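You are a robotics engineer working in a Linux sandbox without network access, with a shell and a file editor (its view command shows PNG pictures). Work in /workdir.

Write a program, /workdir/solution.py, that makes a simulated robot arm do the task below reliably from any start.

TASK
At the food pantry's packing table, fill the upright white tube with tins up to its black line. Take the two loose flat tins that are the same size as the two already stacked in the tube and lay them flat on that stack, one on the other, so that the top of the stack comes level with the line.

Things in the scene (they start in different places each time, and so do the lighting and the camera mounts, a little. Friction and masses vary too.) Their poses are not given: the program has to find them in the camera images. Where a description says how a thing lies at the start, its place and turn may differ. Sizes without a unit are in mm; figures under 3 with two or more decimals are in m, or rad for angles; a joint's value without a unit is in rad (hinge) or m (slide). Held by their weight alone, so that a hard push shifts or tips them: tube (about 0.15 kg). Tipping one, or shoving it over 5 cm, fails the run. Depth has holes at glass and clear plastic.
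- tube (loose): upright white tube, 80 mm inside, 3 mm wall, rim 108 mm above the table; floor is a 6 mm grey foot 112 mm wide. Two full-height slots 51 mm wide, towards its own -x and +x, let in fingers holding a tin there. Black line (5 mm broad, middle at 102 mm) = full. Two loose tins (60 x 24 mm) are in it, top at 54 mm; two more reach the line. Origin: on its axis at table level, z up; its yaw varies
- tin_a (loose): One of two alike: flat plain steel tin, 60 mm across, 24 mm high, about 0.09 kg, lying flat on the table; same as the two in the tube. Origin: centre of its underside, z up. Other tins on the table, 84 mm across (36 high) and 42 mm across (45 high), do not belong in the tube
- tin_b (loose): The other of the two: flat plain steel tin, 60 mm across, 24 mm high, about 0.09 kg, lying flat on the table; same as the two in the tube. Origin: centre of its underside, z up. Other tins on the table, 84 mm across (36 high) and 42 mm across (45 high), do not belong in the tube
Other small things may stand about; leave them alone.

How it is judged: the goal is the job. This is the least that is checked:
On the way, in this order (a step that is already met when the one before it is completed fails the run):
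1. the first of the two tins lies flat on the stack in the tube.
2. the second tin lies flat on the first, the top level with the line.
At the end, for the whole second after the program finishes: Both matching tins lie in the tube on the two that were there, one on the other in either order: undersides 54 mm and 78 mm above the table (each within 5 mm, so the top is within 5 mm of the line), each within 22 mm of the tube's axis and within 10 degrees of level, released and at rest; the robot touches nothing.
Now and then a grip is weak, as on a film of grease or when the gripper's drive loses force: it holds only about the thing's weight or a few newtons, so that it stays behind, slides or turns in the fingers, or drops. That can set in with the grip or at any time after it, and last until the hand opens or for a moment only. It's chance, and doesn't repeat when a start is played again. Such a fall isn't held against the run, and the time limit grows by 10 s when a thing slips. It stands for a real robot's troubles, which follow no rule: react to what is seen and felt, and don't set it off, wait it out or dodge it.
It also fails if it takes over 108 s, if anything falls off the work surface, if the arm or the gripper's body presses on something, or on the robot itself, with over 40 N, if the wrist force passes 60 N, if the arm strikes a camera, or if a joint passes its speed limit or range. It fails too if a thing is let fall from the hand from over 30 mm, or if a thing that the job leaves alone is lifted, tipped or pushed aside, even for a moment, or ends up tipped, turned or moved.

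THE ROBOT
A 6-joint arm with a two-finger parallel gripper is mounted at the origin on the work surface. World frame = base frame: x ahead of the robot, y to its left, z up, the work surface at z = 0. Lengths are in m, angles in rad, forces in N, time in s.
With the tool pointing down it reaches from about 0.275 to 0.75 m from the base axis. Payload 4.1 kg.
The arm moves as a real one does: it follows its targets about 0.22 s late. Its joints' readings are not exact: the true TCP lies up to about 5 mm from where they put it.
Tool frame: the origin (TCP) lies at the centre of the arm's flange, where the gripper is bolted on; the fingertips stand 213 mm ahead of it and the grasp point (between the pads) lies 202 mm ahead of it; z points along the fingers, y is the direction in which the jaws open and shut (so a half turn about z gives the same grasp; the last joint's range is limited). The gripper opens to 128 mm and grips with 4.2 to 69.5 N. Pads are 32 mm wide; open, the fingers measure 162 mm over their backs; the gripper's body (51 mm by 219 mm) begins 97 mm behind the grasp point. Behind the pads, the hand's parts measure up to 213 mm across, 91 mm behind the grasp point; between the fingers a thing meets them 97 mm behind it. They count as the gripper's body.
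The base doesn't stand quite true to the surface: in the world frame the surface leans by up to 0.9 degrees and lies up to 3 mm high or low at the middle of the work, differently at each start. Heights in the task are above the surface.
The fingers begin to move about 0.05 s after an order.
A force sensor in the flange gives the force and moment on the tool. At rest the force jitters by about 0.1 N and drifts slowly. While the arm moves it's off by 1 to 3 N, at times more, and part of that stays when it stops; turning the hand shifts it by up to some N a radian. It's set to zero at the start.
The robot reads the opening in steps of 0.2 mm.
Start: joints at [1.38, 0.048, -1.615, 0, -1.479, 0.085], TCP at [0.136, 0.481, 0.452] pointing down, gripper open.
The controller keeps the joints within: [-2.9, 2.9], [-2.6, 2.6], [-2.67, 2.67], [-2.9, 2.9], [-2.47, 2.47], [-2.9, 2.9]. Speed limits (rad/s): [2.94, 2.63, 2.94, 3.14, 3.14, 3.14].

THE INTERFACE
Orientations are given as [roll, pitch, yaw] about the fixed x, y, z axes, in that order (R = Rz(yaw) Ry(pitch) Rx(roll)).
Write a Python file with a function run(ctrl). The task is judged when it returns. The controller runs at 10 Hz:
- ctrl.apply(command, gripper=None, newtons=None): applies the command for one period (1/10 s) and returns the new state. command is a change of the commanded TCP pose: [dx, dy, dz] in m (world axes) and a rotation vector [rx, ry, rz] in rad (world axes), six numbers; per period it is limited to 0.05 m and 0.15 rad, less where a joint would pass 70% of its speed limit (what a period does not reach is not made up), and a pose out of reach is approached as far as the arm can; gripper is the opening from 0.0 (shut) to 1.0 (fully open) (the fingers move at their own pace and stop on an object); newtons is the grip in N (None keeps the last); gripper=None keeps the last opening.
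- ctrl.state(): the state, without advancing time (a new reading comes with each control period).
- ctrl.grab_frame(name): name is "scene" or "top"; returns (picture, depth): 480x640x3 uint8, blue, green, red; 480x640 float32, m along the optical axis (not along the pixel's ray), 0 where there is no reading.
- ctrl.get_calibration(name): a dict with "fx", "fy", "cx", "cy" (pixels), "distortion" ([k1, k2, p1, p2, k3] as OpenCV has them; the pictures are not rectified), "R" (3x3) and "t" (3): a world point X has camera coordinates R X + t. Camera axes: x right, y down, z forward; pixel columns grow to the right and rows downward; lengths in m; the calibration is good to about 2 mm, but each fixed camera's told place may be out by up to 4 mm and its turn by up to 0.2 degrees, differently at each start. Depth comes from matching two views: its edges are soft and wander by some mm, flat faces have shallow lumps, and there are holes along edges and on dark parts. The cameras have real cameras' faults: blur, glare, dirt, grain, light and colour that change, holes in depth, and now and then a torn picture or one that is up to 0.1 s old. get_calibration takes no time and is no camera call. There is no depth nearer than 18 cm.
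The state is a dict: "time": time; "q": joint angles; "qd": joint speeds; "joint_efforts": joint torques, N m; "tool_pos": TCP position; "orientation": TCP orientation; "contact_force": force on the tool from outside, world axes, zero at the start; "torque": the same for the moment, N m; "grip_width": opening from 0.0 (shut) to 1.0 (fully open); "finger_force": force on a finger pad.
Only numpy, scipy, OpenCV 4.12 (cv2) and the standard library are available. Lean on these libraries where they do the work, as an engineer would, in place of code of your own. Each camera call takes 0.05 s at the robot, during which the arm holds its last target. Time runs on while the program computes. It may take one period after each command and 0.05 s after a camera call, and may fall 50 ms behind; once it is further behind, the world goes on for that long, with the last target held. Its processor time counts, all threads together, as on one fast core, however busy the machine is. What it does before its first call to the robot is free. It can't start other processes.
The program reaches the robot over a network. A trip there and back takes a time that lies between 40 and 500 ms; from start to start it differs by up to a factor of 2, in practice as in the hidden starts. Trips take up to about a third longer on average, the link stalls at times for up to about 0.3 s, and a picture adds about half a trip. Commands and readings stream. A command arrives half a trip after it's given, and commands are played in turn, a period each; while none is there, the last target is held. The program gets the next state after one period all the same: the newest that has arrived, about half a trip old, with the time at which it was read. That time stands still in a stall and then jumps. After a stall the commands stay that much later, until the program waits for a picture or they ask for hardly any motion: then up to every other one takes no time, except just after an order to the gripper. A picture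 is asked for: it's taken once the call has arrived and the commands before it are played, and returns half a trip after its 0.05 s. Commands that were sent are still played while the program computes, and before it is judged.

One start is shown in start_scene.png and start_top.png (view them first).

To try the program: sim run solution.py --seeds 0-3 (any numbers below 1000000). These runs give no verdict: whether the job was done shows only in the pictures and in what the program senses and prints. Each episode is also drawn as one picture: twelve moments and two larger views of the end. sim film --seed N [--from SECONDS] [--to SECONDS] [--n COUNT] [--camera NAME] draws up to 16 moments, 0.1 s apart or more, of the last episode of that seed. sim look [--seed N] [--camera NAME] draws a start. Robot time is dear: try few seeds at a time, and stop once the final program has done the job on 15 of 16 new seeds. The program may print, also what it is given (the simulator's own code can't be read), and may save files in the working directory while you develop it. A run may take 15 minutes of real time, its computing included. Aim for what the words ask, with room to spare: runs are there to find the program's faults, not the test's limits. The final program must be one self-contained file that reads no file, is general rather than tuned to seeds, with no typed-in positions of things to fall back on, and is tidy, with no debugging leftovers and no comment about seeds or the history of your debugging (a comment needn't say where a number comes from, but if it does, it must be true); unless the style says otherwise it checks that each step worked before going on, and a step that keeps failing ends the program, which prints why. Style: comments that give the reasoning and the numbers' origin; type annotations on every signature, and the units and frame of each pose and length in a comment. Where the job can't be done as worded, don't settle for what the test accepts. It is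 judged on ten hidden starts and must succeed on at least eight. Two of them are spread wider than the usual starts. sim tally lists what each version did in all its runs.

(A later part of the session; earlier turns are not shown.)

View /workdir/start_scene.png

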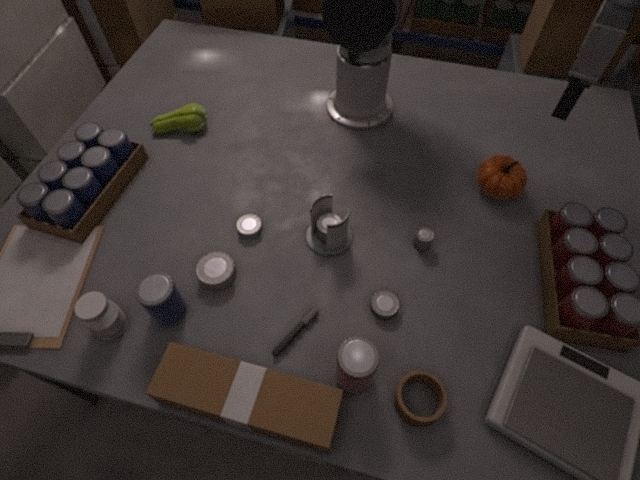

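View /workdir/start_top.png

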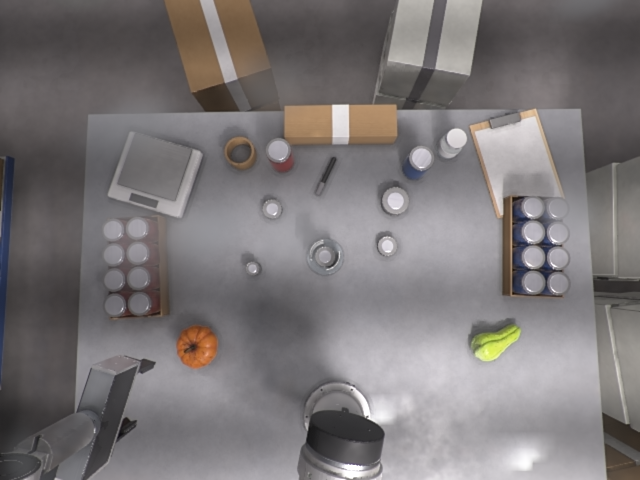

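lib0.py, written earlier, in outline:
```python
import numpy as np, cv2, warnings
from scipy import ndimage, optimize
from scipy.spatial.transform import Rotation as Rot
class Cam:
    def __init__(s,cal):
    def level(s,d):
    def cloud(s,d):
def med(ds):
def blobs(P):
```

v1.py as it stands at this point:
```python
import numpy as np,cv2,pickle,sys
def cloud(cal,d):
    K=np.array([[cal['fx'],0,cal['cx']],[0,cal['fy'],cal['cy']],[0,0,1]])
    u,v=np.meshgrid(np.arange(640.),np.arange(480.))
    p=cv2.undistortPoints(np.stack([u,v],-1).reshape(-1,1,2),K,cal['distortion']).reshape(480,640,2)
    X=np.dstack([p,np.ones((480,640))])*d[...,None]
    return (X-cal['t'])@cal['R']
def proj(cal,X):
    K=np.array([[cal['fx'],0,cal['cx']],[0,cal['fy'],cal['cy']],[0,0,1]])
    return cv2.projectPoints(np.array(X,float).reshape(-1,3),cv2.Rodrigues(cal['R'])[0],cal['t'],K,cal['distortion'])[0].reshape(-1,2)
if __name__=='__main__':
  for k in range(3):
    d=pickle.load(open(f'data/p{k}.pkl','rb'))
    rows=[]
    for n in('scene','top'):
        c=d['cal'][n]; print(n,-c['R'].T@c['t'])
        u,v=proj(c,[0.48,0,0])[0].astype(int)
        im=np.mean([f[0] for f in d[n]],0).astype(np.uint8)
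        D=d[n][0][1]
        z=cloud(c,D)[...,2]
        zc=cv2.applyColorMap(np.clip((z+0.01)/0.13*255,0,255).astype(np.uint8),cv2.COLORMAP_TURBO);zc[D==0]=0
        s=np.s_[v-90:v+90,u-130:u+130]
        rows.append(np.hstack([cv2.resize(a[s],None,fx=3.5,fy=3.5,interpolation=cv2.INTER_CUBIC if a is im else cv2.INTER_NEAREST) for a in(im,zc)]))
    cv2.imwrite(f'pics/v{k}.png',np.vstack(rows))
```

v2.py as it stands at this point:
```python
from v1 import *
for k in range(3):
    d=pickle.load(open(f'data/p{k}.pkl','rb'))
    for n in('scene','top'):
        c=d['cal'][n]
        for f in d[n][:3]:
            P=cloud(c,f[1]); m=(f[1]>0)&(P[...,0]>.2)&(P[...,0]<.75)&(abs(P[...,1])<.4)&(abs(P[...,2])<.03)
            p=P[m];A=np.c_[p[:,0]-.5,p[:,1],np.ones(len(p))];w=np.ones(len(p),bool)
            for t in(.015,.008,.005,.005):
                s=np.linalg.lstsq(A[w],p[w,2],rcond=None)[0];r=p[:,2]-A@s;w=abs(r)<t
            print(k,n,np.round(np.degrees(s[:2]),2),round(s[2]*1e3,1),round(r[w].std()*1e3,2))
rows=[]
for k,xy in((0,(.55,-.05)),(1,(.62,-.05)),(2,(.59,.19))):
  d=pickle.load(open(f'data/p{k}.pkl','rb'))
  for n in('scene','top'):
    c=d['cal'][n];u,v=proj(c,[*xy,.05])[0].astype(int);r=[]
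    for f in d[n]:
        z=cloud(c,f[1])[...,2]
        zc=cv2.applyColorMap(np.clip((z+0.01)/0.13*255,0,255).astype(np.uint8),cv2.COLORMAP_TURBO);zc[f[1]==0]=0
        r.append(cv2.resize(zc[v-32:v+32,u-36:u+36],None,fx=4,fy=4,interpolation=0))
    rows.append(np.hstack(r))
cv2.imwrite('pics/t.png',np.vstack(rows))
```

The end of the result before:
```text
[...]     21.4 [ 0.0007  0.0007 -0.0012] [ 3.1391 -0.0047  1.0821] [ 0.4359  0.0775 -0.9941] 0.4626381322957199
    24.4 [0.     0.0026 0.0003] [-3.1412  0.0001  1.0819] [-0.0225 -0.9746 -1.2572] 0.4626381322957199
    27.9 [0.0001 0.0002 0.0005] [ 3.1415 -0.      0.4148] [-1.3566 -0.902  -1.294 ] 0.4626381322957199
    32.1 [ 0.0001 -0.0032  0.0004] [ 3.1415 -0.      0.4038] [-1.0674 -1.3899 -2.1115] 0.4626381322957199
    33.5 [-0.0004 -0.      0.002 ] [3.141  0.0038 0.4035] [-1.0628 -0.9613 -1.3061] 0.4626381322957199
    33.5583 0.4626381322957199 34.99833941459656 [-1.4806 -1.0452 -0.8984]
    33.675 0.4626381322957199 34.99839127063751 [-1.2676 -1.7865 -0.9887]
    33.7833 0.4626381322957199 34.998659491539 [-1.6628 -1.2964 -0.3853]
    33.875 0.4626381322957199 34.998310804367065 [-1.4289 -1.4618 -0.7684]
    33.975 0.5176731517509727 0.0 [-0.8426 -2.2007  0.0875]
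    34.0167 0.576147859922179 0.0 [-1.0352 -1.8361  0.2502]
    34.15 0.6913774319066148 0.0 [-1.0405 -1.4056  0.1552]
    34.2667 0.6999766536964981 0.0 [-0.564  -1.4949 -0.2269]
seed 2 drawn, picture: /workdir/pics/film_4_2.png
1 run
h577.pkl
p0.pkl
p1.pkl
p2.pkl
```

```bash
cd /workdir; cat > v4.py <<'E'
from lib0 import *
from v1 import proj
import pickle
r=pickle.load(open('data/h577.pkl','rb'));cams={n:Cam(r['cal'][n]) for n in r['cal']};T=[]
for tag,n,fr,s in r['shots']:
    D=med([f[1] for f in fr])
    if tag=='start':cams[n].level(D);continue
    g=s['tool_pos']-[0,0,.202];u,v=proj(r['cal'][n],g)[0].astype(int)
    z=cams[n].cloud(D)[...,2]
    zc=cv2.applyColorMap(np.clip(np.nan_to_num(z-g[2]+.06)/0.2*255,0,255).astype(np.uint8),cv2.COLORMAP_TURBO);zc[np.isnan(D)]=0
    im=np.mean([f[0] for f in fr],0);im=(255*(im/255)**(.55 if n=='scene' else 1)).astype(np.uint8)
    sl=np.s_[v-70:v+50,u-60:u+60]
    T.append(np.hstack([cv2.resize(a[sl],None,fx=3.5,fy=3.5,interpolation=0) for a in(im,zc)]));cv2.putText(T[-1],tag+n,(5,20),0,.7,(255,255,255))
T.append(T[-1]*0)
cv2.imwrite('pics/t.png',np.vstack([np.hstack(T[i:i+2]) for i in range(0,8,2)]))
E
python3 v4.py
```

View /workdir/pics/t.png

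View /workdir/pics/film_4_2.png

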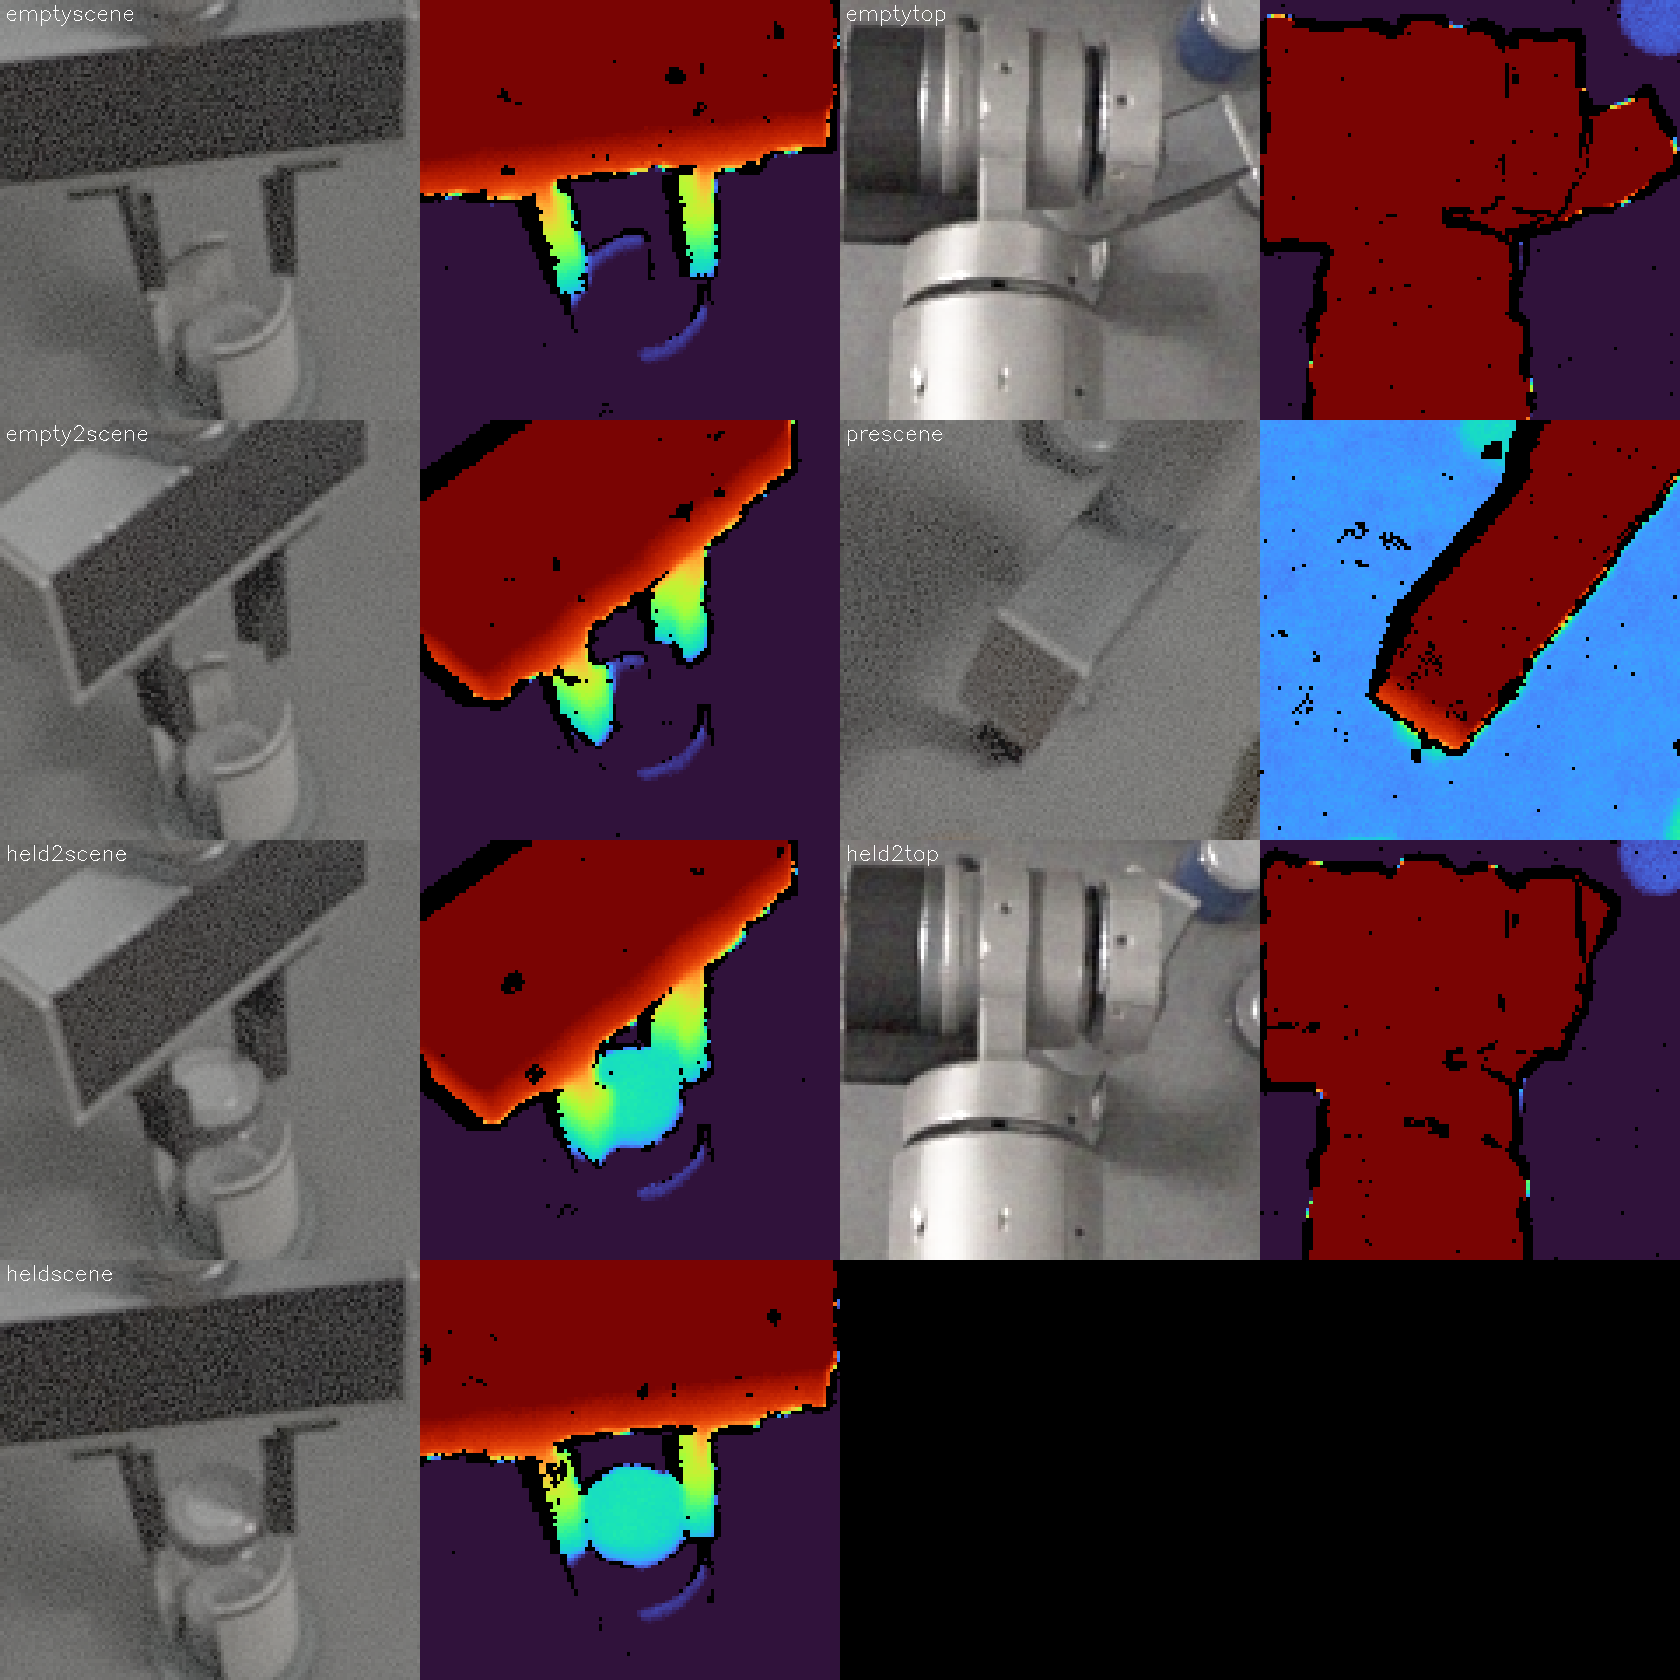

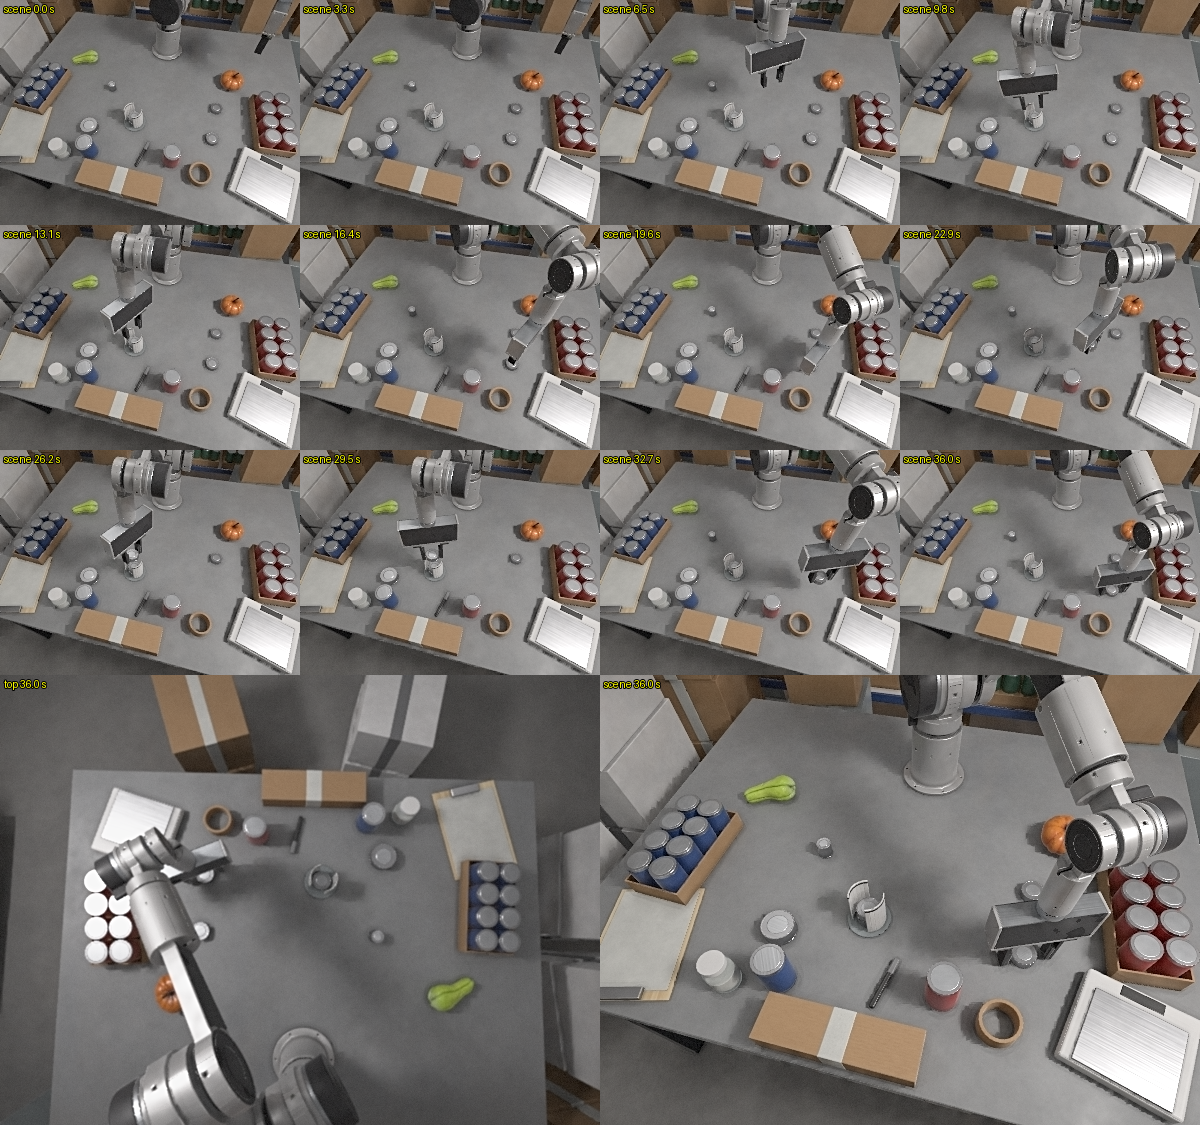

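```bash
cd /workdir; cat > v5.py <<'E'
from lib0 import *
import pickle
r=pickle.load(open('data/h577.pkl','rb'));cams={n:Cam(r['cal'][n]) for n in r['cal']};T=[]
def plot(a,b,c):
    im=np.full((620,620,3),255,np.uint8);S=2400
    for g in np.arange(-.12,.125,.02):
        x=int(310+g*S);cv2.line(im,(x,0),(x,620),(0,0,0) if abs(g)<1e-6 else(220,220,220));cv2.line(im,(0,x),(620,x),(0,0,0) if abs(g)<1e-6 else(220,220,220))
    col=cv2.applyColorMap(np.clip(c*255,0,255).astype(np.uint8)[:,None],cv2.COLORMAP_TURBO)[:,0]
    for x,y,k in zip(a,b,col):cv2.circle(im,(int(310+x*S),int(310-y*S)),1,k.tolist(),-1)
    return im
for tag,n,fr,s in r['shots']:
    D=med([f[1] for f in fr])
    if tag=='start':cams[n].level(D);continue
    if n=='top' or tag not in('empty','held'):continue
    g=s['tool_pos']-[0,0,.202];P=cams[n].cloud(D).reshape(-1,3)-g
    P=P@Rot.from_euler('z',s['orientation'][2]).as_matrix();P=P[(abs(P[:,0])<.1)&(abs(P[:,1])<.13)&(P[:,2]>-.035)&(P[:,2]<.22)]
    c=(P[:,2]+.03)/.25
    T.append(np.hstack([plot(P[:,1],P[:,2]-.1,c),plot(P[:,0],P[:,2]-.1,c),plot(P[:,1],P[:,0],c)]))
cv2.imwrite('pics/t.png',np.vstack(T))
for cur,s in r['log'][:60]:print(round(s['time'],2),(s['tool_pos']-cur[:3]).round(4),s['contact_force'].round(1))
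E
python3 v5.py | tail -32
```

View /workdir/pics/t.png

```text
6.0 [-0.0991  0.1182  0.012 ] [-0.8 -1.1 -0.4]
6.11 [-0.0954  0.1139  0.0116] [-0.8 -0.7  0.3]
6.21 [-0.0926  0.1104  0.0113] [-1.4 -0.2 -0.6]
6.28 [-0.0931  0.1109  0.0114] [-1.1 -1.4 -0.3]
6.38 [-0.0905  0.1077  0.0111] [-1.1  0.6 -0.4]
6.47 [-0.0861  0.1024  0.0106] [0.3 0.2 0.7]
6.56 [-0.0836  0.0993  0.0103] [ 0.9 -1.4 -1.1]
6.7 [-0.0726  0.086   0.009 ] [ 0.2  0.1 -1.4]
6.8 [-0.0668  0.0791  0.0084] [ 1.5  0.2 -0.3]
6.91 [-0.0597  0.0704  0.0075] [-2.  -0.5  1.2]
7.01 [-0.053   0.0624  0.0068] [-0.1 -1.1  0.2]
7.09 [-0.0474  0.0562  0.0062] [-0.9 -0.9  0.5]
7.18 [-0.0399  0.0481  0.0053] [-0.9 -1.2  0.5]
7.3 [-0.03    0.0368  0.004 ] [-0.2 -1.2  0.8]
7.39 [-0.0228  0.0282  0.0031] [-1.6 -0.8 -0.6]
7.49 [-0.0161  0.0201  0.0023] [-0.6 -0.9  0.3]
7.54 [-0.0131  0.0165  0.002 ] [-1.3 -1.  -0.2]
7.65 [-0.0077  0.01    0.0014] [-1.3 -1.7 -0.2]
7.81 [-0.0026  0.0037  0.0008] [-1.9 -1.3 -0.3]
7.89 [-0.0013  0.002   0.0006] [-1.2 -1.8 -0.1]
8.01 [-0.0006  0.0011  0.0085] [-0.9 -1.2  0.5]
8.11 [-0.0004  0.0008  0.0259] [-0.8 -0.8  0.7]
8.18 [-0.0003  0.0007  0.0431] [-1.2 -1.3  0.4]
8.28 [-0.0002  0.0006  0.0509] [-1.3 -0.8  0.3]
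8.39 [-0.0001  0.0004  0.0506] [-0.9 -0.9 -0. ]
8.47 [0.0004 0.0004 0.0494] [-0.2 -1.7  1.6]
8.58 [0.001  0.0003 0.0416] [-0.5 -1.7 -0.2]
8.7 [0.0002 0.0003 0.0239] [-0.4 -1.3 -0.3]
8.79 [-0.0009  0.0003  0.0099] [-0.5 -1.9  0.5]
8.91 [-0.001   0.0003  0.0011] [-1.2 -1.3 -0.9]
10.66 [0.0001 0.0002 0.0005] [-1.2 -1.4 -0.2]
10.71 [0.0001 0.0002 0.0005] [-1.  -1.6 -0.3]
```

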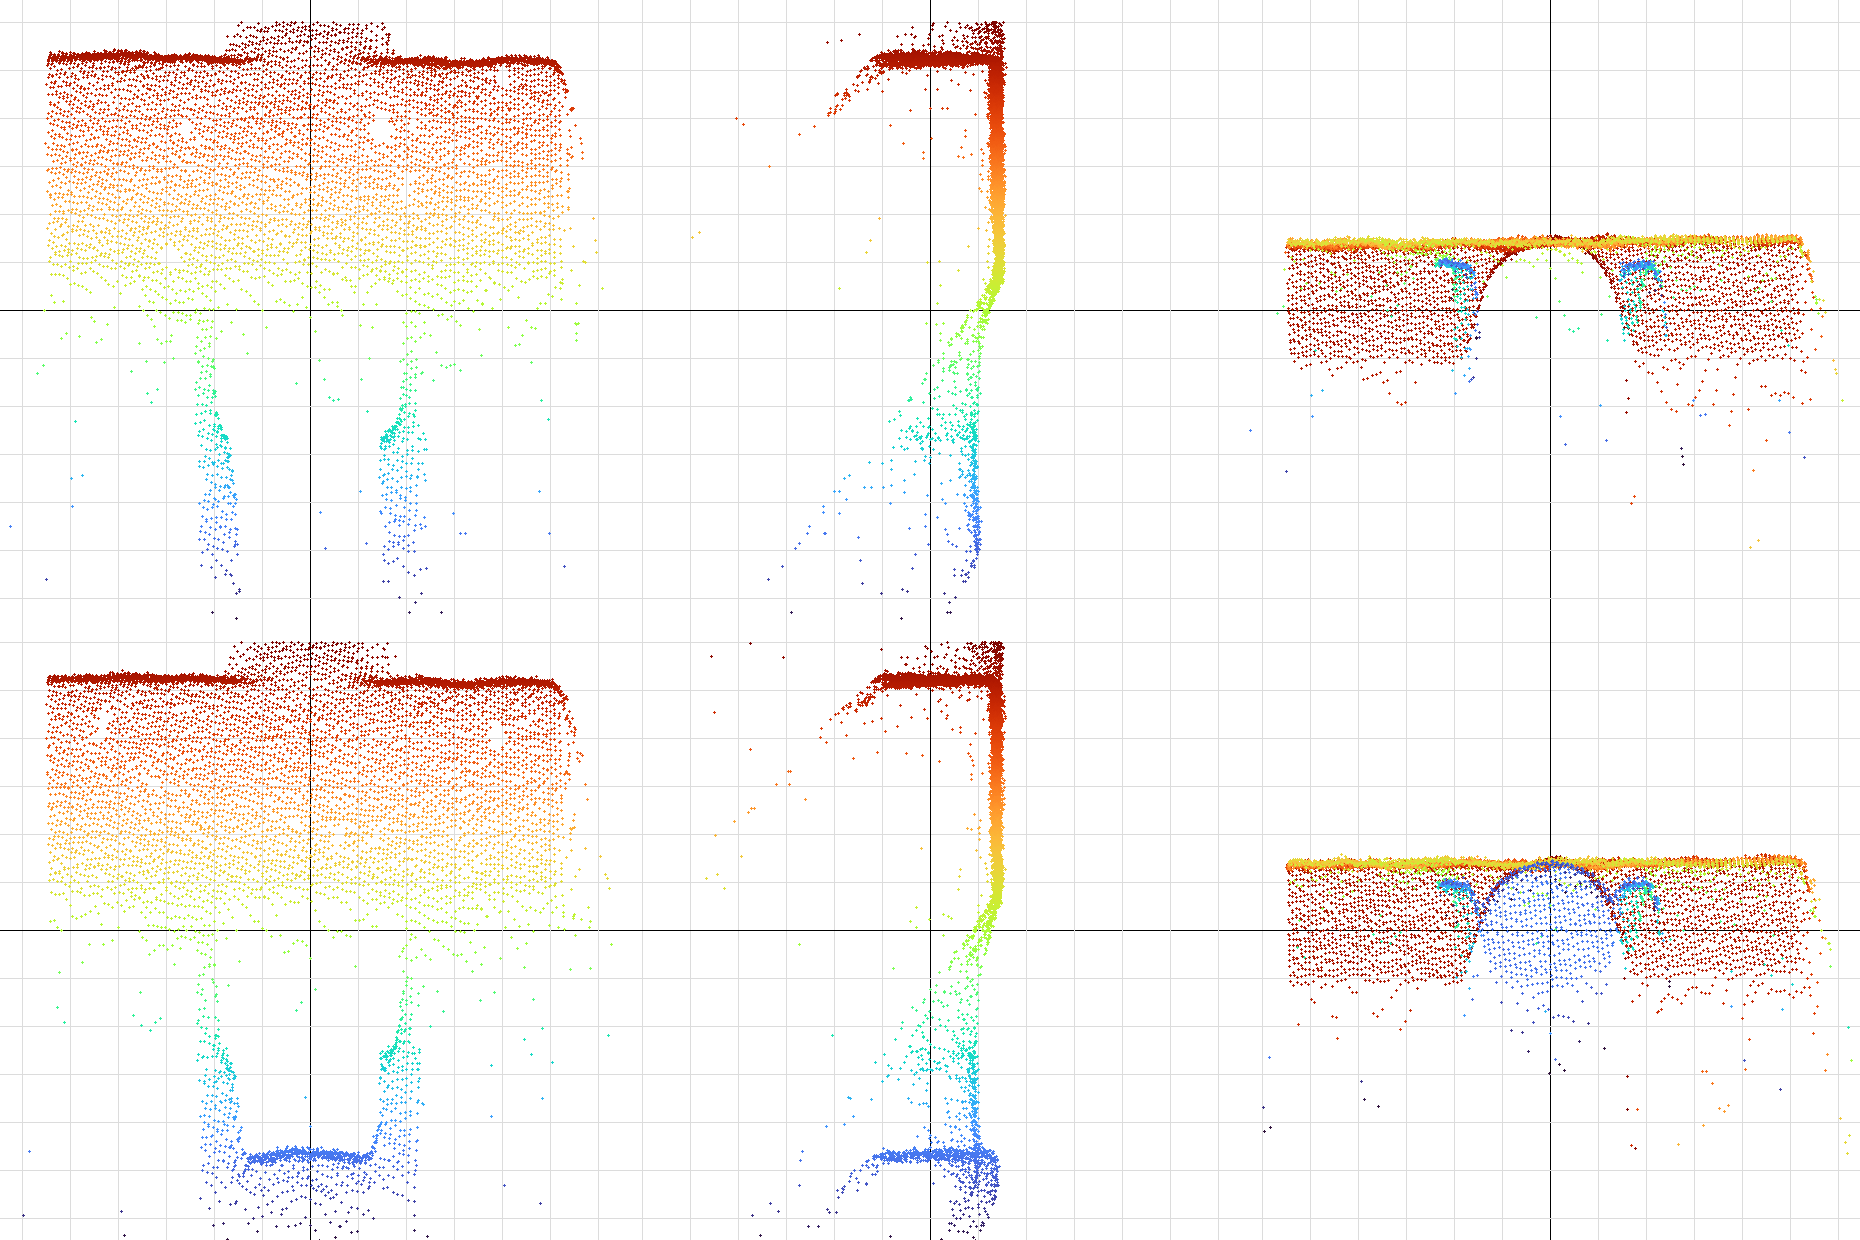

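```bash
cd /workdir; cat > v6.py <<'E'
from lib0 import *
from v1 import proj
import pickle
np.set_printoptions(linewidth=250,suppress=True)
r=pickle.load(open('data/h577.pkl','rb'))
for tag,n,fr,s in r['shots']:
    if tag=='empty' and n=='scene':
        g=s['tool_pos']-[0,0,.202];u,v=proj(r['cal'][n],g)[0].astype(int)
        for dv in(-12,-10,-8,-6):print((fr[0][1][v+dv,u-32:u+30]*1000).round().astype(int))
        for du in(-45,-40,40):print((fr[0][1][v-32:v-5,u+du]*1000).round().astype(int))
    if tag=='start':
        u,v=proj(r['cal'][n],[.412,.342,.024])[0].astype(int)
        D=med([f[1] for f in fr]);print(n)
        for dv in(-1,0,1):print(np.nan_to_num((D[v+dv,u-18:u+18]-D[v,u])*1000).round().astype(int))
E
python3 v6.py
```

```text
scene
[30 27 28 29 29 28 20 16  7  2  3  2 -1  2  0 -1  0  1  2  1  3  2 -1  1  1  0 -2  0  1  0 -1 -1  3 10 21 28]
[27 28 29 26 25 25 23 14  7  2 -1 -2 -1 -1  0  0 -1 -1  0 -1  2  0  0 -1  0 -2 -1 -1 -1 -4 -1 -2  3  5 17 25]
[29 27 26 26 27 22 20 14  6  0 -2 -5 -4 -2 -2 -2  1 -2  0 -3  1 -4 -1 -3 -2 -3 -2 -2 -2 -4 -3  0  4  7 16 24]
top
[21 20 21 20 21 23 22 16 12  5  1 -3 -2 -3 -1  2 -2 -1  0  0 -3 -3  0 -3 -1 -2  0  4 11 18 20 21 18 19 22 23]
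[18 23 18 19 18 19 20 20 16  2 -2 -2 -2 -1 -1 -3 -1 -1  0  0 -5 -3 -1 -1  0 -2 -1  2 10 15 17 20 23 21 22 22]
[19 19 20 18 20 19 21 17 12  2 -1  0 -1  0  1 -2 -1 -3 -1 -4  1 -2 -4  0 -1 -4  2  2 10 17 20 19 18 20 21 23]
[   0    0    0    0    0  801  805  803  805  809  822  833  838  845  883    0    0 1078 1095 1098 1096 1094 1098 1090 1093 1095 1097 1093 1096 1096 1094 1093    0    0    0 1095 1095 1092 1096 1097 1095 1095 1092    0    0    0    0    0  845
  839  839  834  830  831  831  853    0    0 1068 1089 1097 1094]
[   0    0    0    0    0    0    0  810  809  812  818  830  837  842  854  895    0    0 1085 1093 1095 1097 1091 1091 1094 1091 1093 1088 1086 1091 1096 1089 1090 1089 1092 1089 1089 1090 1085 1088 1090 1093    0    0    0    0    0  839  837
  839  835  834  835  836  837  846    0    0 1060 1086 1093 1091]
[   0    0    0    0    0    0  814  814  817  816  821  827  833  838  847  868    0    0 1074 1089 1092 1089 1087 1092 1092 1086 1088 1086 1090 1088 1085 1084 1088 1086 1085 1087 1087 1085 1084 1083 1088 1087 1085    0    0    0    0  843  840
  841  837  836  840  839  843  855    0    0 1057 1083 1091 1091]
[1085    0    0    0    0    0    0  820  821  819  824  825  831  835  838    0    0    0 1052 1081 1090 1085 1083 1084 1085 1088 1086 1084 1081 1080 1077 1073 1075 1078 1073 1075 1080 1080 1078 1081 1078 1078 1081    0    0    0    0  852  847
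  846  844  843  846  843  846  858    0    0 1053 1081 1086 1089]
[ 737  741  741  742  746  749  748  752  754  753  756  758  760  760  763  767    0    0    0    0 1091 1099 1098 1096 1093 1092 1091]
[ 742  743  746  746  752  749  750  753  756  757  758  761  762  764  770  772  775  781  794    0    0 1049 1085 1091 1091 1088 1087]
[ 769  773  773  778  782    0    0 1029 1100 1107 1112 1110 1105 1105 1102 1105 1100 1096 1095 1093 1087 1085 1088 1089 1083 1085 1083]
```

```bash
cd /workdir; cat > solution.py <<'E'
"""Fill the slotted tube to its line with the two loose matching tins.

The tube leaves about 10 mm of room round a tin and round the fingers, and the errors of a
camera and of the arm can add up to that much. So the hand, the held tin and the tube are all
measured by the same camera at the same place, where those errors cancel. Only depth is used,
as the light ranges from very dim to washed out; shapes are located by drawing them into a
depth picture and moving them until that matches the real one.

Units: m, rad, N, s. Frames:
  world  the robot's base frame;
  table  the world frame turned and shifted slightly so that the surface is z = 0;
  hand   origin at the grasp point, z up the fingers to the flange, y along the jaws' travel.
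"""
from dataclasses import dataclass
from typing import Any, Callable, Optional, Sequence

import cv2
import numpy as np
from scipy import ndimage, optimize
from scipy.spatial import cKDTree
from scipy.spatial.transform import Rotation

Array = np.ndarray
UP = np.array([0.0, 0.0, 1.0])

# Sizes from the task description, m.
TIN_RADIUS, TIN_HEIGHT = 0.030, 0.024
TUBE_INNER, TUBE_OUTER, TUBE_RIM, SLOT_HALF = 0.040, 0.043, 0.108, 0.0255
FOOT_RADIUS, FOOT_HEIGHT = 0.056, 0.006
START_COUNT, FULL_COUNT = 2, 4  # tins in the tube

# The hand, from the robot's description; m, hand frame.
FLANGE, FINGERTIP = 0.202, 0.011  # above and below the grasp point
PAD_HALF, FINGER_THICK, FULL_OPENING = 0.016, 0.017, 0.128
BODY_HALF_X, BODY_HALF_Y, BODY_BOTTOM, CARRIAGE_BOTTOM = 0.0255, 0.1095, 0.097, 0.091
# Read off depth pictures of the hand: above this height a finger is thinner on its inside.
FINGER_STEP_Z, FINGER_STEP_Y = 0.050, 0.008
REACH = (0.29, 0.74)  # m from the base axis; the stated reach less a margin
WRIST_RANGE = 2.6  # rad of yaw against the arm's bearing; the last joint stops at 2.9
PERIOD = 0.1  # s

# Heights of the grasp point; m, table frame.
GRASP_HEIGHT = 0.017  # fingertips 6 mm above the tin's underside, clear of what it lies on
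HOVER_HEIGHT = 0.155  # a held tin clears the rim by 30 mm, and by 10 mm if it has turned
TRAVEL_HEIGHT = 0.19  # well above the tall cans, which are about 0.12 m

PICK_OPENING = 0.084  # m; 12 mm of room on either side of a tin
RELEASE_OPENING = 0.076  # m; frees the tin with the fingers still in the slots
EMPTY_OPENING = 0.015  # m; narrower than a tin is in any direction
GRIP_FORCE = 25.0  # N; ample for a 0.9 N tin, yet it slides before the wrist sees 60 N
TOUCH_FORCE = 4.0  # N; just above the sensor's 1 to 3 N of error in motion
BUMP_FORCE = 7.0  # N; for the faster moves, which should touch nothing

LEVEL_TILT = np.radians(8)  # a tin leaning less than this counts as flat
DEPTH_BLUR = 0.9  # pixels; softness of the edges, measured in the depth pictures
MAX_ROUNDS = 6  # two tins and four setbacks, more than the time limit has room for


class Setback(Exception):
    """A step went wrong in a way that another look and another try may cure."""


class JobFailed(Exception):
    """The job cannot go on."""


@dataclass
class Tin:
    centre: Array  # m, table frame; the middle of the body
    axis: Array  # unit vector, table frame, pointing upwards
    misfit: float  # m; mean depth error of the fit

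    @property
    def tilt(self) -> float:
        """Angle from lying flat, rad."""
        return float(np.arccos(min(self.axis[2], 1.0)))

    @property
    def lowest(self) -> float:
        """Height of its lowest point; m, table frame."""
        return self.centre[2] - TIN_RADIUS * np.sin(self.tilt) - TIN_HEIGHT / 2 * self.axis[2]


@dataclass
class Tube:
    xy: Array  # m, table frame; its axis
    yaw: float  # rad, table frame; direction of the slots
    misfit: float  # m; mean depth error of the fit


def stack_top(count: int) -> float:
    """Height of the top of `count` tins in the tube; m, table frame."""
    return FOOT_HEIGHT + count * TIN_HEIGHT


def bearing(vector: Array) -> float:
    """Direction of a vector about z, rad, in the vector's own frame."""
    return float(np.arctan2(vector[1], vector[0]))


def flat_distance(points: Array, centre: Array) -> Array:
    """Horizontal distance of points from a centre; m, both in one frame."""
    return np.hypot(points[..., 0] - centre[0], points[..., 1] - centre[1])


# ---------------------------------------------------------------- drawing shapes in depth

class View:
    """A window of a depth picture, with the ray of each pixel; m, table frame.

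    A pixel shows the point origin + depth * ray. The drawing methods return the depth at
    which each ray meets a shape, or infinity where it misses.
    """

    def __init__(self, origin: Array, rays: Array, depth: Array) -> None:
        self.origin, self.shape = origin, depth.shape
        self.rays = np.ascontiguousarray(rays.reshape(-1, 3).T, dtype=float)
        self.seen = np.isfinite(depth)
        self.depth = depth[self.seen]
        self.table = -origin[2] / self.rays[2]

    def _barrel(self, centre: Array, axis: Array, radius: float) -> tuple[Array, Array]:
        """Depths at which rays enter and leave an endless cylinder; NaN where they miss."""
        start = self.origin - centre
        along, start_along = axis @ self.rays, axis @ start
        a = np.einsum("ij,ij->j", self.rays, self.rays) - along ** 2
        b = start @ self.rays - along * start_along
        root = np.sqrt(b * b - a * (start @ start - start_along ** 2 - radius ** 2))
        return (-b - root) / a, (-b + root) / a

    def _slab(self, centre: Array, normal: Array, half: float) -> tuple[Array, Array]:
        """Depths at which rays enter and leave the space between two parallel planes."""
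        rate = 1.0 / (normal @ self.rays)
        middle, reach = (normal @ (centre - self.origin)) * rate, half * np.abs(rate)
        return middle - reach, middle + reach

    @staticmethod
    def _overlap(*spans: tuple[Array, Array]) -> Array:
        """First depth that lies within all the spans."""
        enter = np.maximum.reduce([span[0] for span in spans])
        leave = np.minimum.reduce([span[1] for span in spans])
        return np.where(enter < leave, enter, np.inf)

    def cylinder(self, centre: Array, axis: Array, radius: float, height: float) -> Array:
        return self._overlap(self._barrel(centre, axis, radius),
                             self._slab(centre, axis, height / 2))

    def stack(self, xy: Array, count: int) -> Array:
        """`count` tins in the tube with their axis at `xy`."""
        return self.cylinder(np.r_[xy, 0.0], UP, TIN_RADIUS, 2 * stack_top(count))

    def tube(self, xy: Array, yaw: float) -> Array:
        """The empty tube and the table round it."""
        base = np.r_[xy, 0.0]
        outer, inner = self._barrel(base, UP, TUBE_OUTER), self._barrel(base, UP, TUBE_INNER)
        upright = self._slab(base, UP, TUBE_RIM)
        # A ray crosses the wall before the bore and behind it, or once if it misses the bore.
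        crossings = ((outer[0], np.fmin(inner[0], outer[1])), (inner[1], outer[1]))
        depth = np.minimum(self.table, self.cylinder(base, UP, FOOT_RADIUS, 2 * FOOT_HEIGHT))
        across = np.array([-np.sin(yaw), np.cos(yaw), 0.0])
        for side in (across, -across):
            beside_slots = self._slab(base + side * (SLOT_HALF + TUBE_OUTER), side, TUBE_OUTER)
            for crossing in crossings:
                depth = np.minimum(depth, self._overlap(crossing, upright, beside_slots))
        return depth

    def hand(self, grasp: Array, yaw: float, opening: float) -> Array:
        """The gripper pointing down with its grasp point at `grasp`."""
        axes = Rotation.from_euler("z", yaw).as_matrix().T
        inside, back = opening / 2, opening / 2 + FINGER_THICK
        # Boxes as (half size in x, from y, to y, from z, to z); m, hand frame.
        boxes = [(BODY_HALF_X, -BODY_HALF_Y, BODY_HALF_Y, BODY_BOTTOM, FLANGE)]
        for side in (1, -1):
            boxes.append((PAD_HALF, side * inside, side * back, -FINGERTIP, FINGER_STEP_Z))
            boxes.append((PAD_HALF, side * (inside + FINGER_STEP_Y), side * back,
                          FINGER_STEP_Z, BODY_BOTTOM))
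        depth = np.inf
        for half_x, y0, y1, z0, z1 in boxes:
            centre = grasp + axes[1] * (y0 + y1) / 2 + axes[2] * (z0 + z1) / 2
            halves = (half_x, abs(y1 - y0) / 2, (z1 - z0) / 2)
            depth = np.minimum(depth, self._overlap(
                *(self._slab(centre, axis, half) for axis, half in zip(axes, halves))))
        return depth

    def misfit(self, drawn: Array) -> float:
        """Mean depth error of a drawing, m; capped at 30 mm so strange things weigh little."""
        soft = cv2.GaussianBlur(drawn.reshape(self.shape), (5, 5), DEPTH_BLUR)
        return float(np.minimum(np.abs(soft[self.seen] - self.depth), 0.03).mean())

    def fit(self, draw: Callable[[Array], Array], guesses: Sequence[Array],
            steps: Sequence[float]) -> tuple[Array, float]:
        """Parameters of `draw` that match best, and their misfit, refined from the best guess.

        A drawing changes pixel by pixel and has no gradient, hence the simplex method; it is
        started a second time because a simplex can collapse early.
        """
        if self.seen.mean() < 0.3:
            raise Setback("too many holes in the depth picture")
        scale = np.asarray(steps)
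        with np.errstate(invalid="ignore", divide="ignore"):
            best = min(guesses, key=lambda guess: self.misfit(draw(guess))) / scale
            for size in (1.0, -0.5):
                simplex = np.vstack([best, best + size * np.eye(len(best))])
                result = optimize.minimize(
                    lambda x: self.misfit(draw(x * scale)), best, method="Nelder-Mead",
                    options={"initial_simplex": simplex, "xatol": 0.08, "fatol": 1.0,
                             "maxfev": 40 * len(best)})
                best = result.x
        return best * scale, float(result.fun)


# ---------------------------------------------------------------- cameras

class Camera:
    """A fixed depth camera whose rays are expressed in the table frame once it is levelled."""

    def __init__(self, ctrl: Any, name: str) -> None:
        self.ctrl, self.name = ctrl, name
        cal = ctrl.get_calibration(name)
        self.focal = cal["fx"]  # pixels
        matrix = np.array([[cal["fx"], 0, cal["cx"]], [0, cal["fy"], cal["cy"]], [0, 0, 1]])
        pixels = np.stack(np.meshgrid(np.arange(640.0), np.arange(480.0)), axis=-1)
        ideal = cv2.undistortPoints(pixels.reshape(-1, 1, 2), matrix,
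                                    np.asarray(cal["distortion"])).reshape(480, 640, 2)
        self.rays = np.dstack([ideal, np.ones((480, 640))]) @ np.asarray(cal["R"])
        self.origin = -np.asarray(cal["R"]).T @ np.asarray(cal["t"])  # m
        self.scale = 1.0  # true depth per unit of reported depth
        self.lean = Rotation.identity()  # turns table directions into world directions

    def grab(self, frames: int) -> Array:
        """Median depth of some frames, which fills passing holes; m, NaN where there is none."""
        layers = np.array([self.ctrl.grab_frame(self.name)[1] for _ in range(frames)])
        layers = np.sort(np.where(layers > 0, layers, np.nan), axis=0)  # NaN sorts last
        count = np.isfinite(layers).sum(axis=0, keepdims=True)
        low = np.take_along_axis(layers, np.maximum(count - 1, 0) // 2, axis=0)
        high = np.take_along_axis(layers, count // 2, axis=0)
        return (low[0] + high[0]) * (self.scale / 2)

    def level(self, depth: Array) -> Array:
        """Go over to the table frame, found in the first picture; returns that picture rescaled.

        The reported depth can be a percent out. The surface is known to pass within 3 mm of
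        world z = 0 at the middle of the work, which fixes the scale better than that.
        """
        points = self.cloud(depth)[::3, ::3].reshape(-1, 3)
        radius = flat_distance(points, np.zeros(2))
        points = points[(radius > REACH[0]) & (radius < REACH[1]) & (np.abs(points[:, 2]) < 0.04)
                        & (points[:, 0] > np.abs(points[:, 1]))]
        if len(points) < 500:
            raise JobFailed(f"the {self.name} camera does not see the table")
        design = np.c_[points[:, :2] - points[:, :2].mean(axis=0), np.ones(len(points))]
        bare = np.ones(len(points), bool)
        for band in (0.015, 0.008, 0.005, 0.005):  # m; narrows to twice the depth noise
            plane = np.linalg.lstsq(design[bare], points[bare, 2], rcond=None)[0]
            bare = np.abs(points[:, 2] - design @ plane) < band
        self.scale = self.origin[2] / (self.origin[2] - plane[2])
        self.lean = Rotation.from_rotvec([plane[1], -plane[0], 0.0])
        surface = self.origin + (points[bare].mean(axis=0) - self.origin) * self.scale
        self.rise = self.lean.inv().apply(surface)[2]  # m; table z = leaned world z - rise
        self.rays = self.rays @ self.lean.as_matrix()
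        self.origin = self.lean.inv().apply(self.origin) - self.rise * UP
        return depth * self.scale

    def cloud(self, depth: Array) -> Array:
        """The point each pixel shows; m, in the frame of the rays."""
        return self.origin + self.rays * depth[..., None]

    def window(self, centre: Array, radius: float) -> tuple[slice, slice]:
        """The pixels covering a ball; m, table frame."""
        sight = centre - self.origin
        coarse = self.rays[::4, ::4]
        match = coarse @ sight / np.linalg.norm(coarse, axis=2)
        row, column = 4 * np.array(np.unravel_index(match.argmax(), match.shape))
        half = int(radius * self.focal * np.linalg.norm(self.rays[row, column])
                   / np.linalg.norm(sight)) + 4
        return (slice(max(row - half, 0), row + half + 1),
                slice(max(column - half, 0), column + half + 1))

    def view(self, depth: Array, window: tuple[slice, slice]) -> View:
        return View(self.origin, self.rays[window], depth[window])


def fill_holes(picture: Array) -> Array:
    """Replace each NaN by the nearest reading."""
    nearest = ndimage.distance_transform_edt(np.isnan(picture), return_distances=False,
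                                             return_indices=True)
    return picture[tuple(nearest)]


def find_discs(camera: Camera, cloud: Array, height: float) -> list[Array]:
    """Centres (xy) of level faces as wide as a tin's at `height`; m, table frame.

    The other tins stand 12 and 21 mm higher and are 12 mm more and 9 mm less in radius, so
    both the band of height and the radius turn them away.
    """
    smooth = cv2.medianBlur(cloud[..., 2].astype(np.float32), 3)
    level = ndimage.binary_fill_holes(np.abs(smooth - height) < 0.007)
    inset = ndimage.distance_transform_edt(level) * (camera.origin[2] - height) / camera.focal
    labels, _ = ndimage.label(inset > 0.018)
    discs = []
    for label, box in enumerate(ndimage.find_objects(labels), start=1):
        core = labels[box] == label
        points = cloud[box][core]
        xy = points[:, :2].mean(axis=0)
        if (0.022 < inset[box][core].max() < 0.036 and flat_distance(points, xy).max() < 0.02
                and abs(np.median(points[:, 2]) - height) < 0.006):
            discs.append(xy)
    return discs


def fit_tin(view: View, backdrop: Array, centres: Sequence[Array],
            leans: Sequence[Array] = (np.zeros(2),)) -> Tin:
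    """Fit a tin in front of `backdrop`, a drawing of everything else.

    The search starts from the best of `centres` (m) and `leans` (xy of a rotation vector
    from lying flat, rad), table frame.
    """
    def axis_of(lean: Array) -> Array:
        return cv2.Rodrigues(np.r_[lean, 0.0])[0][:, 2]

    def draw(pose: Array) -> Array:
        return np.minimum(backdrop,
                          view.cylinder(pose[:3], axis_of(pose[3:]), TIN_RADIUS, TIN_HEIGHT))

    guesses = [np.r_[centre, lean] for centre in centres for lean in leans]
    pose, misfit = view.fit(draw, guesses, [0.004] * 3 + [0.15] * 2)
    axis = axis_of(pose[3:])
    return Tin(pose[:3], axis if axis[2] >= 0 else -axis, misfit)


def fit_tube(camera: Camera, depth: Array, xy: Array, yaws: Sequence[float], count: int) -> Tube:
    """Fit the tube near `xy` (m, table frame); the stack is loose and gets a place of its own."""
    view = camera.view(depth, camera.window(np.r_[xy, TUBE_RIM / 2], 0.07))

    def draw(pose: Array) -> Array:
        return np.minimum(view.tube(pose[:2], pose[2]), view.stack(pose[:2] + pose[3:], count))

    guesses = [np.r_[xy, yaw, 0.0, 0.0] for yaw in yaws]
    pose, misfit = view.fit(draw, guesses, [0.005, 0.005, 0.12, 0.004, 0.004])
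    return Tube(pose[:2], pose[2], misfit)
E
cat > v7.py <<'E'
from solution import *
import pickle,time
np.set_printoptions(precision=4,suppress=True)
class C:
    def __init__(s,d):s.d=d;s.i=0
    def get_calibration(s,n):return s.d['cal'][n]
    def grab_frame(s,n):s.i+=1;return s.d[n][s.i%len(s.d[n])]
def go(d):
    c=C(d);t0=time.process_time();cams=[Camera(c,n) for n in('top','scene')];D=[k.level(k.grab(3)) for k in cams]
    cl=cams[0].cloud(fill_holes(D[0]));st=find_discs(cams[0],cl,.054);tins=find_discs(cams[0],cl,.024);print(st,tins,time.process_time()-t0)
    for k,dd in zip(cams,D):
        t0=time.process_time();t=fit_tube(k,dd,st[0],np.radians(np.arange(-90,90,10)),2);print(k.name,t,time.process_time()-t0)
        v=k.view(dd,k.window(np.r_[st[0],.042],.04))
        with np.errstate(all='ignore'):b=np.minimum(v.tube(t.xy,t.yaw),v.stack(t.xy,1))
        print('   st',fit_tin(v,b,[np.r_[st[0],.042]]))
        for p in tins:
            t0=time.process_time();v=k.view(dd,k.window(np.r_[p,.012],.04));print('   ',fit_tin(v,v.table,[np.r_[p,.012]]),time.process_time()-t0)
    return cams,D
for k in range(3):go(pickle.load(open(f'data/p{k}.pkl','rb')))
r=pickle.load(open('data/h577.pkl','rb'));d={'cal':r['cal'],**{n:fr for tag,n,fr,s in r['shots'] if tag=='start'}}
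cams,D=go(d);k=cams[1];bg=fill_holes(D[1])
for tag,n,fr,s in r['shots']:
    if n=='scene' and tag not in('start','pre'):
        d['scene']=fr;dd=k.grab(2);g=k.lean.inv().apply(s['tool_pos']-[0,0,.202])-k.rise*UP;y=s['orientation'][2]
        for cz,rad in((.09,.125),(.02,.055)):
            w=k.window(g+[0,0,cz],rad);v=k.view(dd,w);b=bg[w].ravel();t0=time.process_time()
            p,m=v.fit(lambda p:np.minimum(b,v.hand(p,y,s['grip_width']*.128)),[g],[.005]*3);print(tag,p-g,m,time.process_time()-t0)
        if 'held' in tag:
            w=k.window(g,.045);v=k.view(dd,w)
            t=fit_tin(v,np.minimum(bg[w].ravel(),v.hand(p,y,.06)),[g]);print('  tin',t.centre-g,t.axis,t.misfit)
E
python3 v7.py
```

```text
[array([ 0.5808, -0.0496])] [array([0.594 , 0.3362]), array([0.4127, 0.3417])] 0.308825841
top Tube(xy=array([ 0.5839, -0.05  ]), yaw=np.float64(-0.48074861742015923), misfit=0.00267855573249516) 0.09480670299999994
   st Tin(centre=array([ 0.5817, -0.0504,  0.041 ]), axis=array([ 0.064 , -0.0303,  0.9975]), misfit=0.004178916131494738)
    Tin(centre=array([0.5955, 0.338 , 0.0102]), axis=array([0.0485, 0.0767, 0.9959]), misfit=0.0015667371463733153) 0.018906639999999975
    Tin(centre=array([0.413 , 0.3427, 0.0099]), axis=array([0.0367, 0.029 , 0.9989]), misfit=0.0015440606131072415) 0.021388755999999898
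scene Tube(xy=array([ 0.578 , -0.0471]), yaw=np.float64(-0.43868383964820973), misfit=0.002444504147710859) 0.11806746400000012
   st Tin(centre=array([ 0.5773, -0.0464,  0.0404]), axis=array([-0.0215, -0.0749,  0.997 ]), misfit=0.003171013407926085)
    Tin(centre=array([0.5905, 0.3395, 0.0097]), axis=array([ 0.0053, -0.0057,  1.    ]), misfit=0.0014781215361423575) 0.024566571999999898
    Tin(centre=array([0.4083, 0.3458, 0.0098]), axis=array([-0.0483,  0.0138,  0.9987]), misfit=0.0015457133430563734) 0.02005561
[array([ 0.6575, -0.0613])] [array([ 0.54  , -0.3313]), array([0.4163, 0.2357])] 0.2928803719999997
top Tube(xy=array([ 0.6583, -0.0641]), yaw=np.float64(-0.6090348898212311), misfit=0.0026594521287343358) 0.08596855199999975
   st Tin(centre=array([ 0.6593, -0.0616,  0.0412]), axis=array([-0.0396,  0.0222,  0.999 ]), misfit=0.0038380771829600487)
    Tin(centre=array([ 0.5403, -0.3328,  0.0104]), axis=array([-0.0149, -0.0418,  0.999 ]), misfit=0.001472494636407949) 0.017328974999999858
    Tin(centre=array([0.4165, 0.2362, 0.011 ]), axis=array([ 0.0578, -0.0938,  0.9939]), misfit=0.0017386799084753788) 0.02111640600000042
scene Tube(xy=array([ 0.6467, -0.0662]), yaw=np.float64(-0.5551871746295829), misfit=0.002832313973225995) 0.1969473199999996
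   st Tin(centre=array([ 0.6479, -0.0663,  0.0415]), axis=array([-0.0495, -0.0236,  0.9985]), misfit=0.003138800173498772)
    Tin(centre=array([ 0.5274, -0.3378,  0.0113]), axis=array([ 0.0739, -0.0206,  0.9971]), misfit=0.0016568838502610155) 0.038130413000000196
    Tin(centre=array([0.4044, 0.2336, 0.0113]), axis=array([0.0478, 0.019 , 0.9987]), misfit=0.0016011620573116341) 0.036025616999999954
[array([0.6191, 0.1519])] [array([ 0.5368, -0.2709]), array([0.4708, 0.3136])] 0.30239736100000014
top Tube(xy=array([0.6184, 0.1557]), yaw=np.float64(0.5457160575615124), misfit=0.0023774716507990274) 0.06697543500000025
   st Tin(centre=array([0.6206, 0.1536, 0.0399]), axis=array([0.017 , 0.0345, 0.9993]), misfit=0.0030325263005565608)
    Tin(centre=array([ 0.5383, -0.2732,  0.0124]), axis=array([ 0.0453, -0.0335,  0.9984]), misfit=0.0015311643624145253) 0.0269323250000002
    Tin(centre=array([0.4711, 0.3149, 0.0093]), axis=array([-0.0322, -0.0652,  0.9974]), misfit=0.0015451939442187245) 0.02510162100000013
scene Tube(xy=array([0.6232, 0.1504]), yaw=np.float64(0.5047605391169042), misfit=0.002729801216613689) 0.12764115399999998
   st Tin(centre=array([0.6246, 0.1485, 0.0397]), axis=array([-0.0439, -0.0218,  0.9988]), misfit=0.0035680247266102103)
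    Tin(centre=array([ 0.5412, -0.2798,  0.011 ]), axis=array([-0.0734, -0.0237,  0.997 ]), misfit=0.0015476701848135056) 0.028009755999999886
    Tin(centre=array([0.4756, 0.3062, 0.0103]), axis=array([ 0.0397, -0.0014,  0.9992]), misfit=0.0014972866200671502) 0.027294487000000256
[array([ 0.5814, -0.0495])] [array([0.594 , 0.3362]), array([0.4121, 0.3417])] 0.2749518769999999
top Tube(xy=array([ 0.5833, -0.0499]), yaw=np.float64(-0.47572854637516765), misfit=0.002600122190375289) 0.08089288700000008
   st Tin(centre=array([ 0.5824, -0.0509,  0.0413]), axis=array([0.0591, 0.0132, 0.9982]), misfit=0.003991874651889578)
    Tin(centre=array([0.5955, 0.3382, 0.0101]), axis=array([0.0847, 0.0635, 0.9944]), misfit=0.0016722338724997432) 0.018994804000000087
    Tin(centre=array([0.4127, 0.3429, 0.0102]), axis=array([ 0.0819, -0.0176,  0.9965]), misfit=0.0016188202069391368) 0.024602400000000024
scene Tube(xy=array([ 0.578 , -0.0473]), yaw=np.float64(-0.43131626978875287), misfit=0.0023858168997546907) 0.1236775149999998
   st Tin(centre=array([ 0.5765, -0.0456,  0.0412]), axis=array([-0.0315, -0.0478,  0.9984]), misfit=0.0033053762748681812)
    Tin(centre=array([0.5896, 0.3397, 0.0101]), axis=array([ 0.0362, -0.0071,  0.9993]), misfit=0.0014743597909059579) 0.014595468
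    Tin(centre=array([0.4084, 0.346 , 0.0099]), axis=array([-0.0214,  0.0041,  0.9998]), misfit=0.001482892785224172) 0.0126915839999997
empty [0.0032 0.0018 0.0023] 0.0048759088893781085 0.10861152499999971
empty [0.0035 0.0013 0.0016] 0.004900225744184024 0.03368969200000027
empty2 [0.003  0.002  0.0024] 0.004634049746093514 0.16544076300000032
empty2 [0.0041 0.0012 0.0041] 0.004466004636615749 0.059118742999999974
held2 [0.003  0.0023 0.0025] 0.005320447039008735 0.2165056390000002
held2 [0.0034 0.0021 0.0048] 0.008110156966994476 0.07795595500000019
  tin [-0.0001 -0.0019 -0.0062] [-0.0664  0.0753  0.995 ] 0.004330415727471863
held [0.003  0.0016 0.0018] 0.005807556364342958 0.19707199600000003
held [0.003  0.0012 0.0026] 0.010260017854838883 0.05939777800000012
  tin [-0.0008 -0.0001 -0.0065] [-0.018  -0.0177  0.9997] 0.005745959504654777
```

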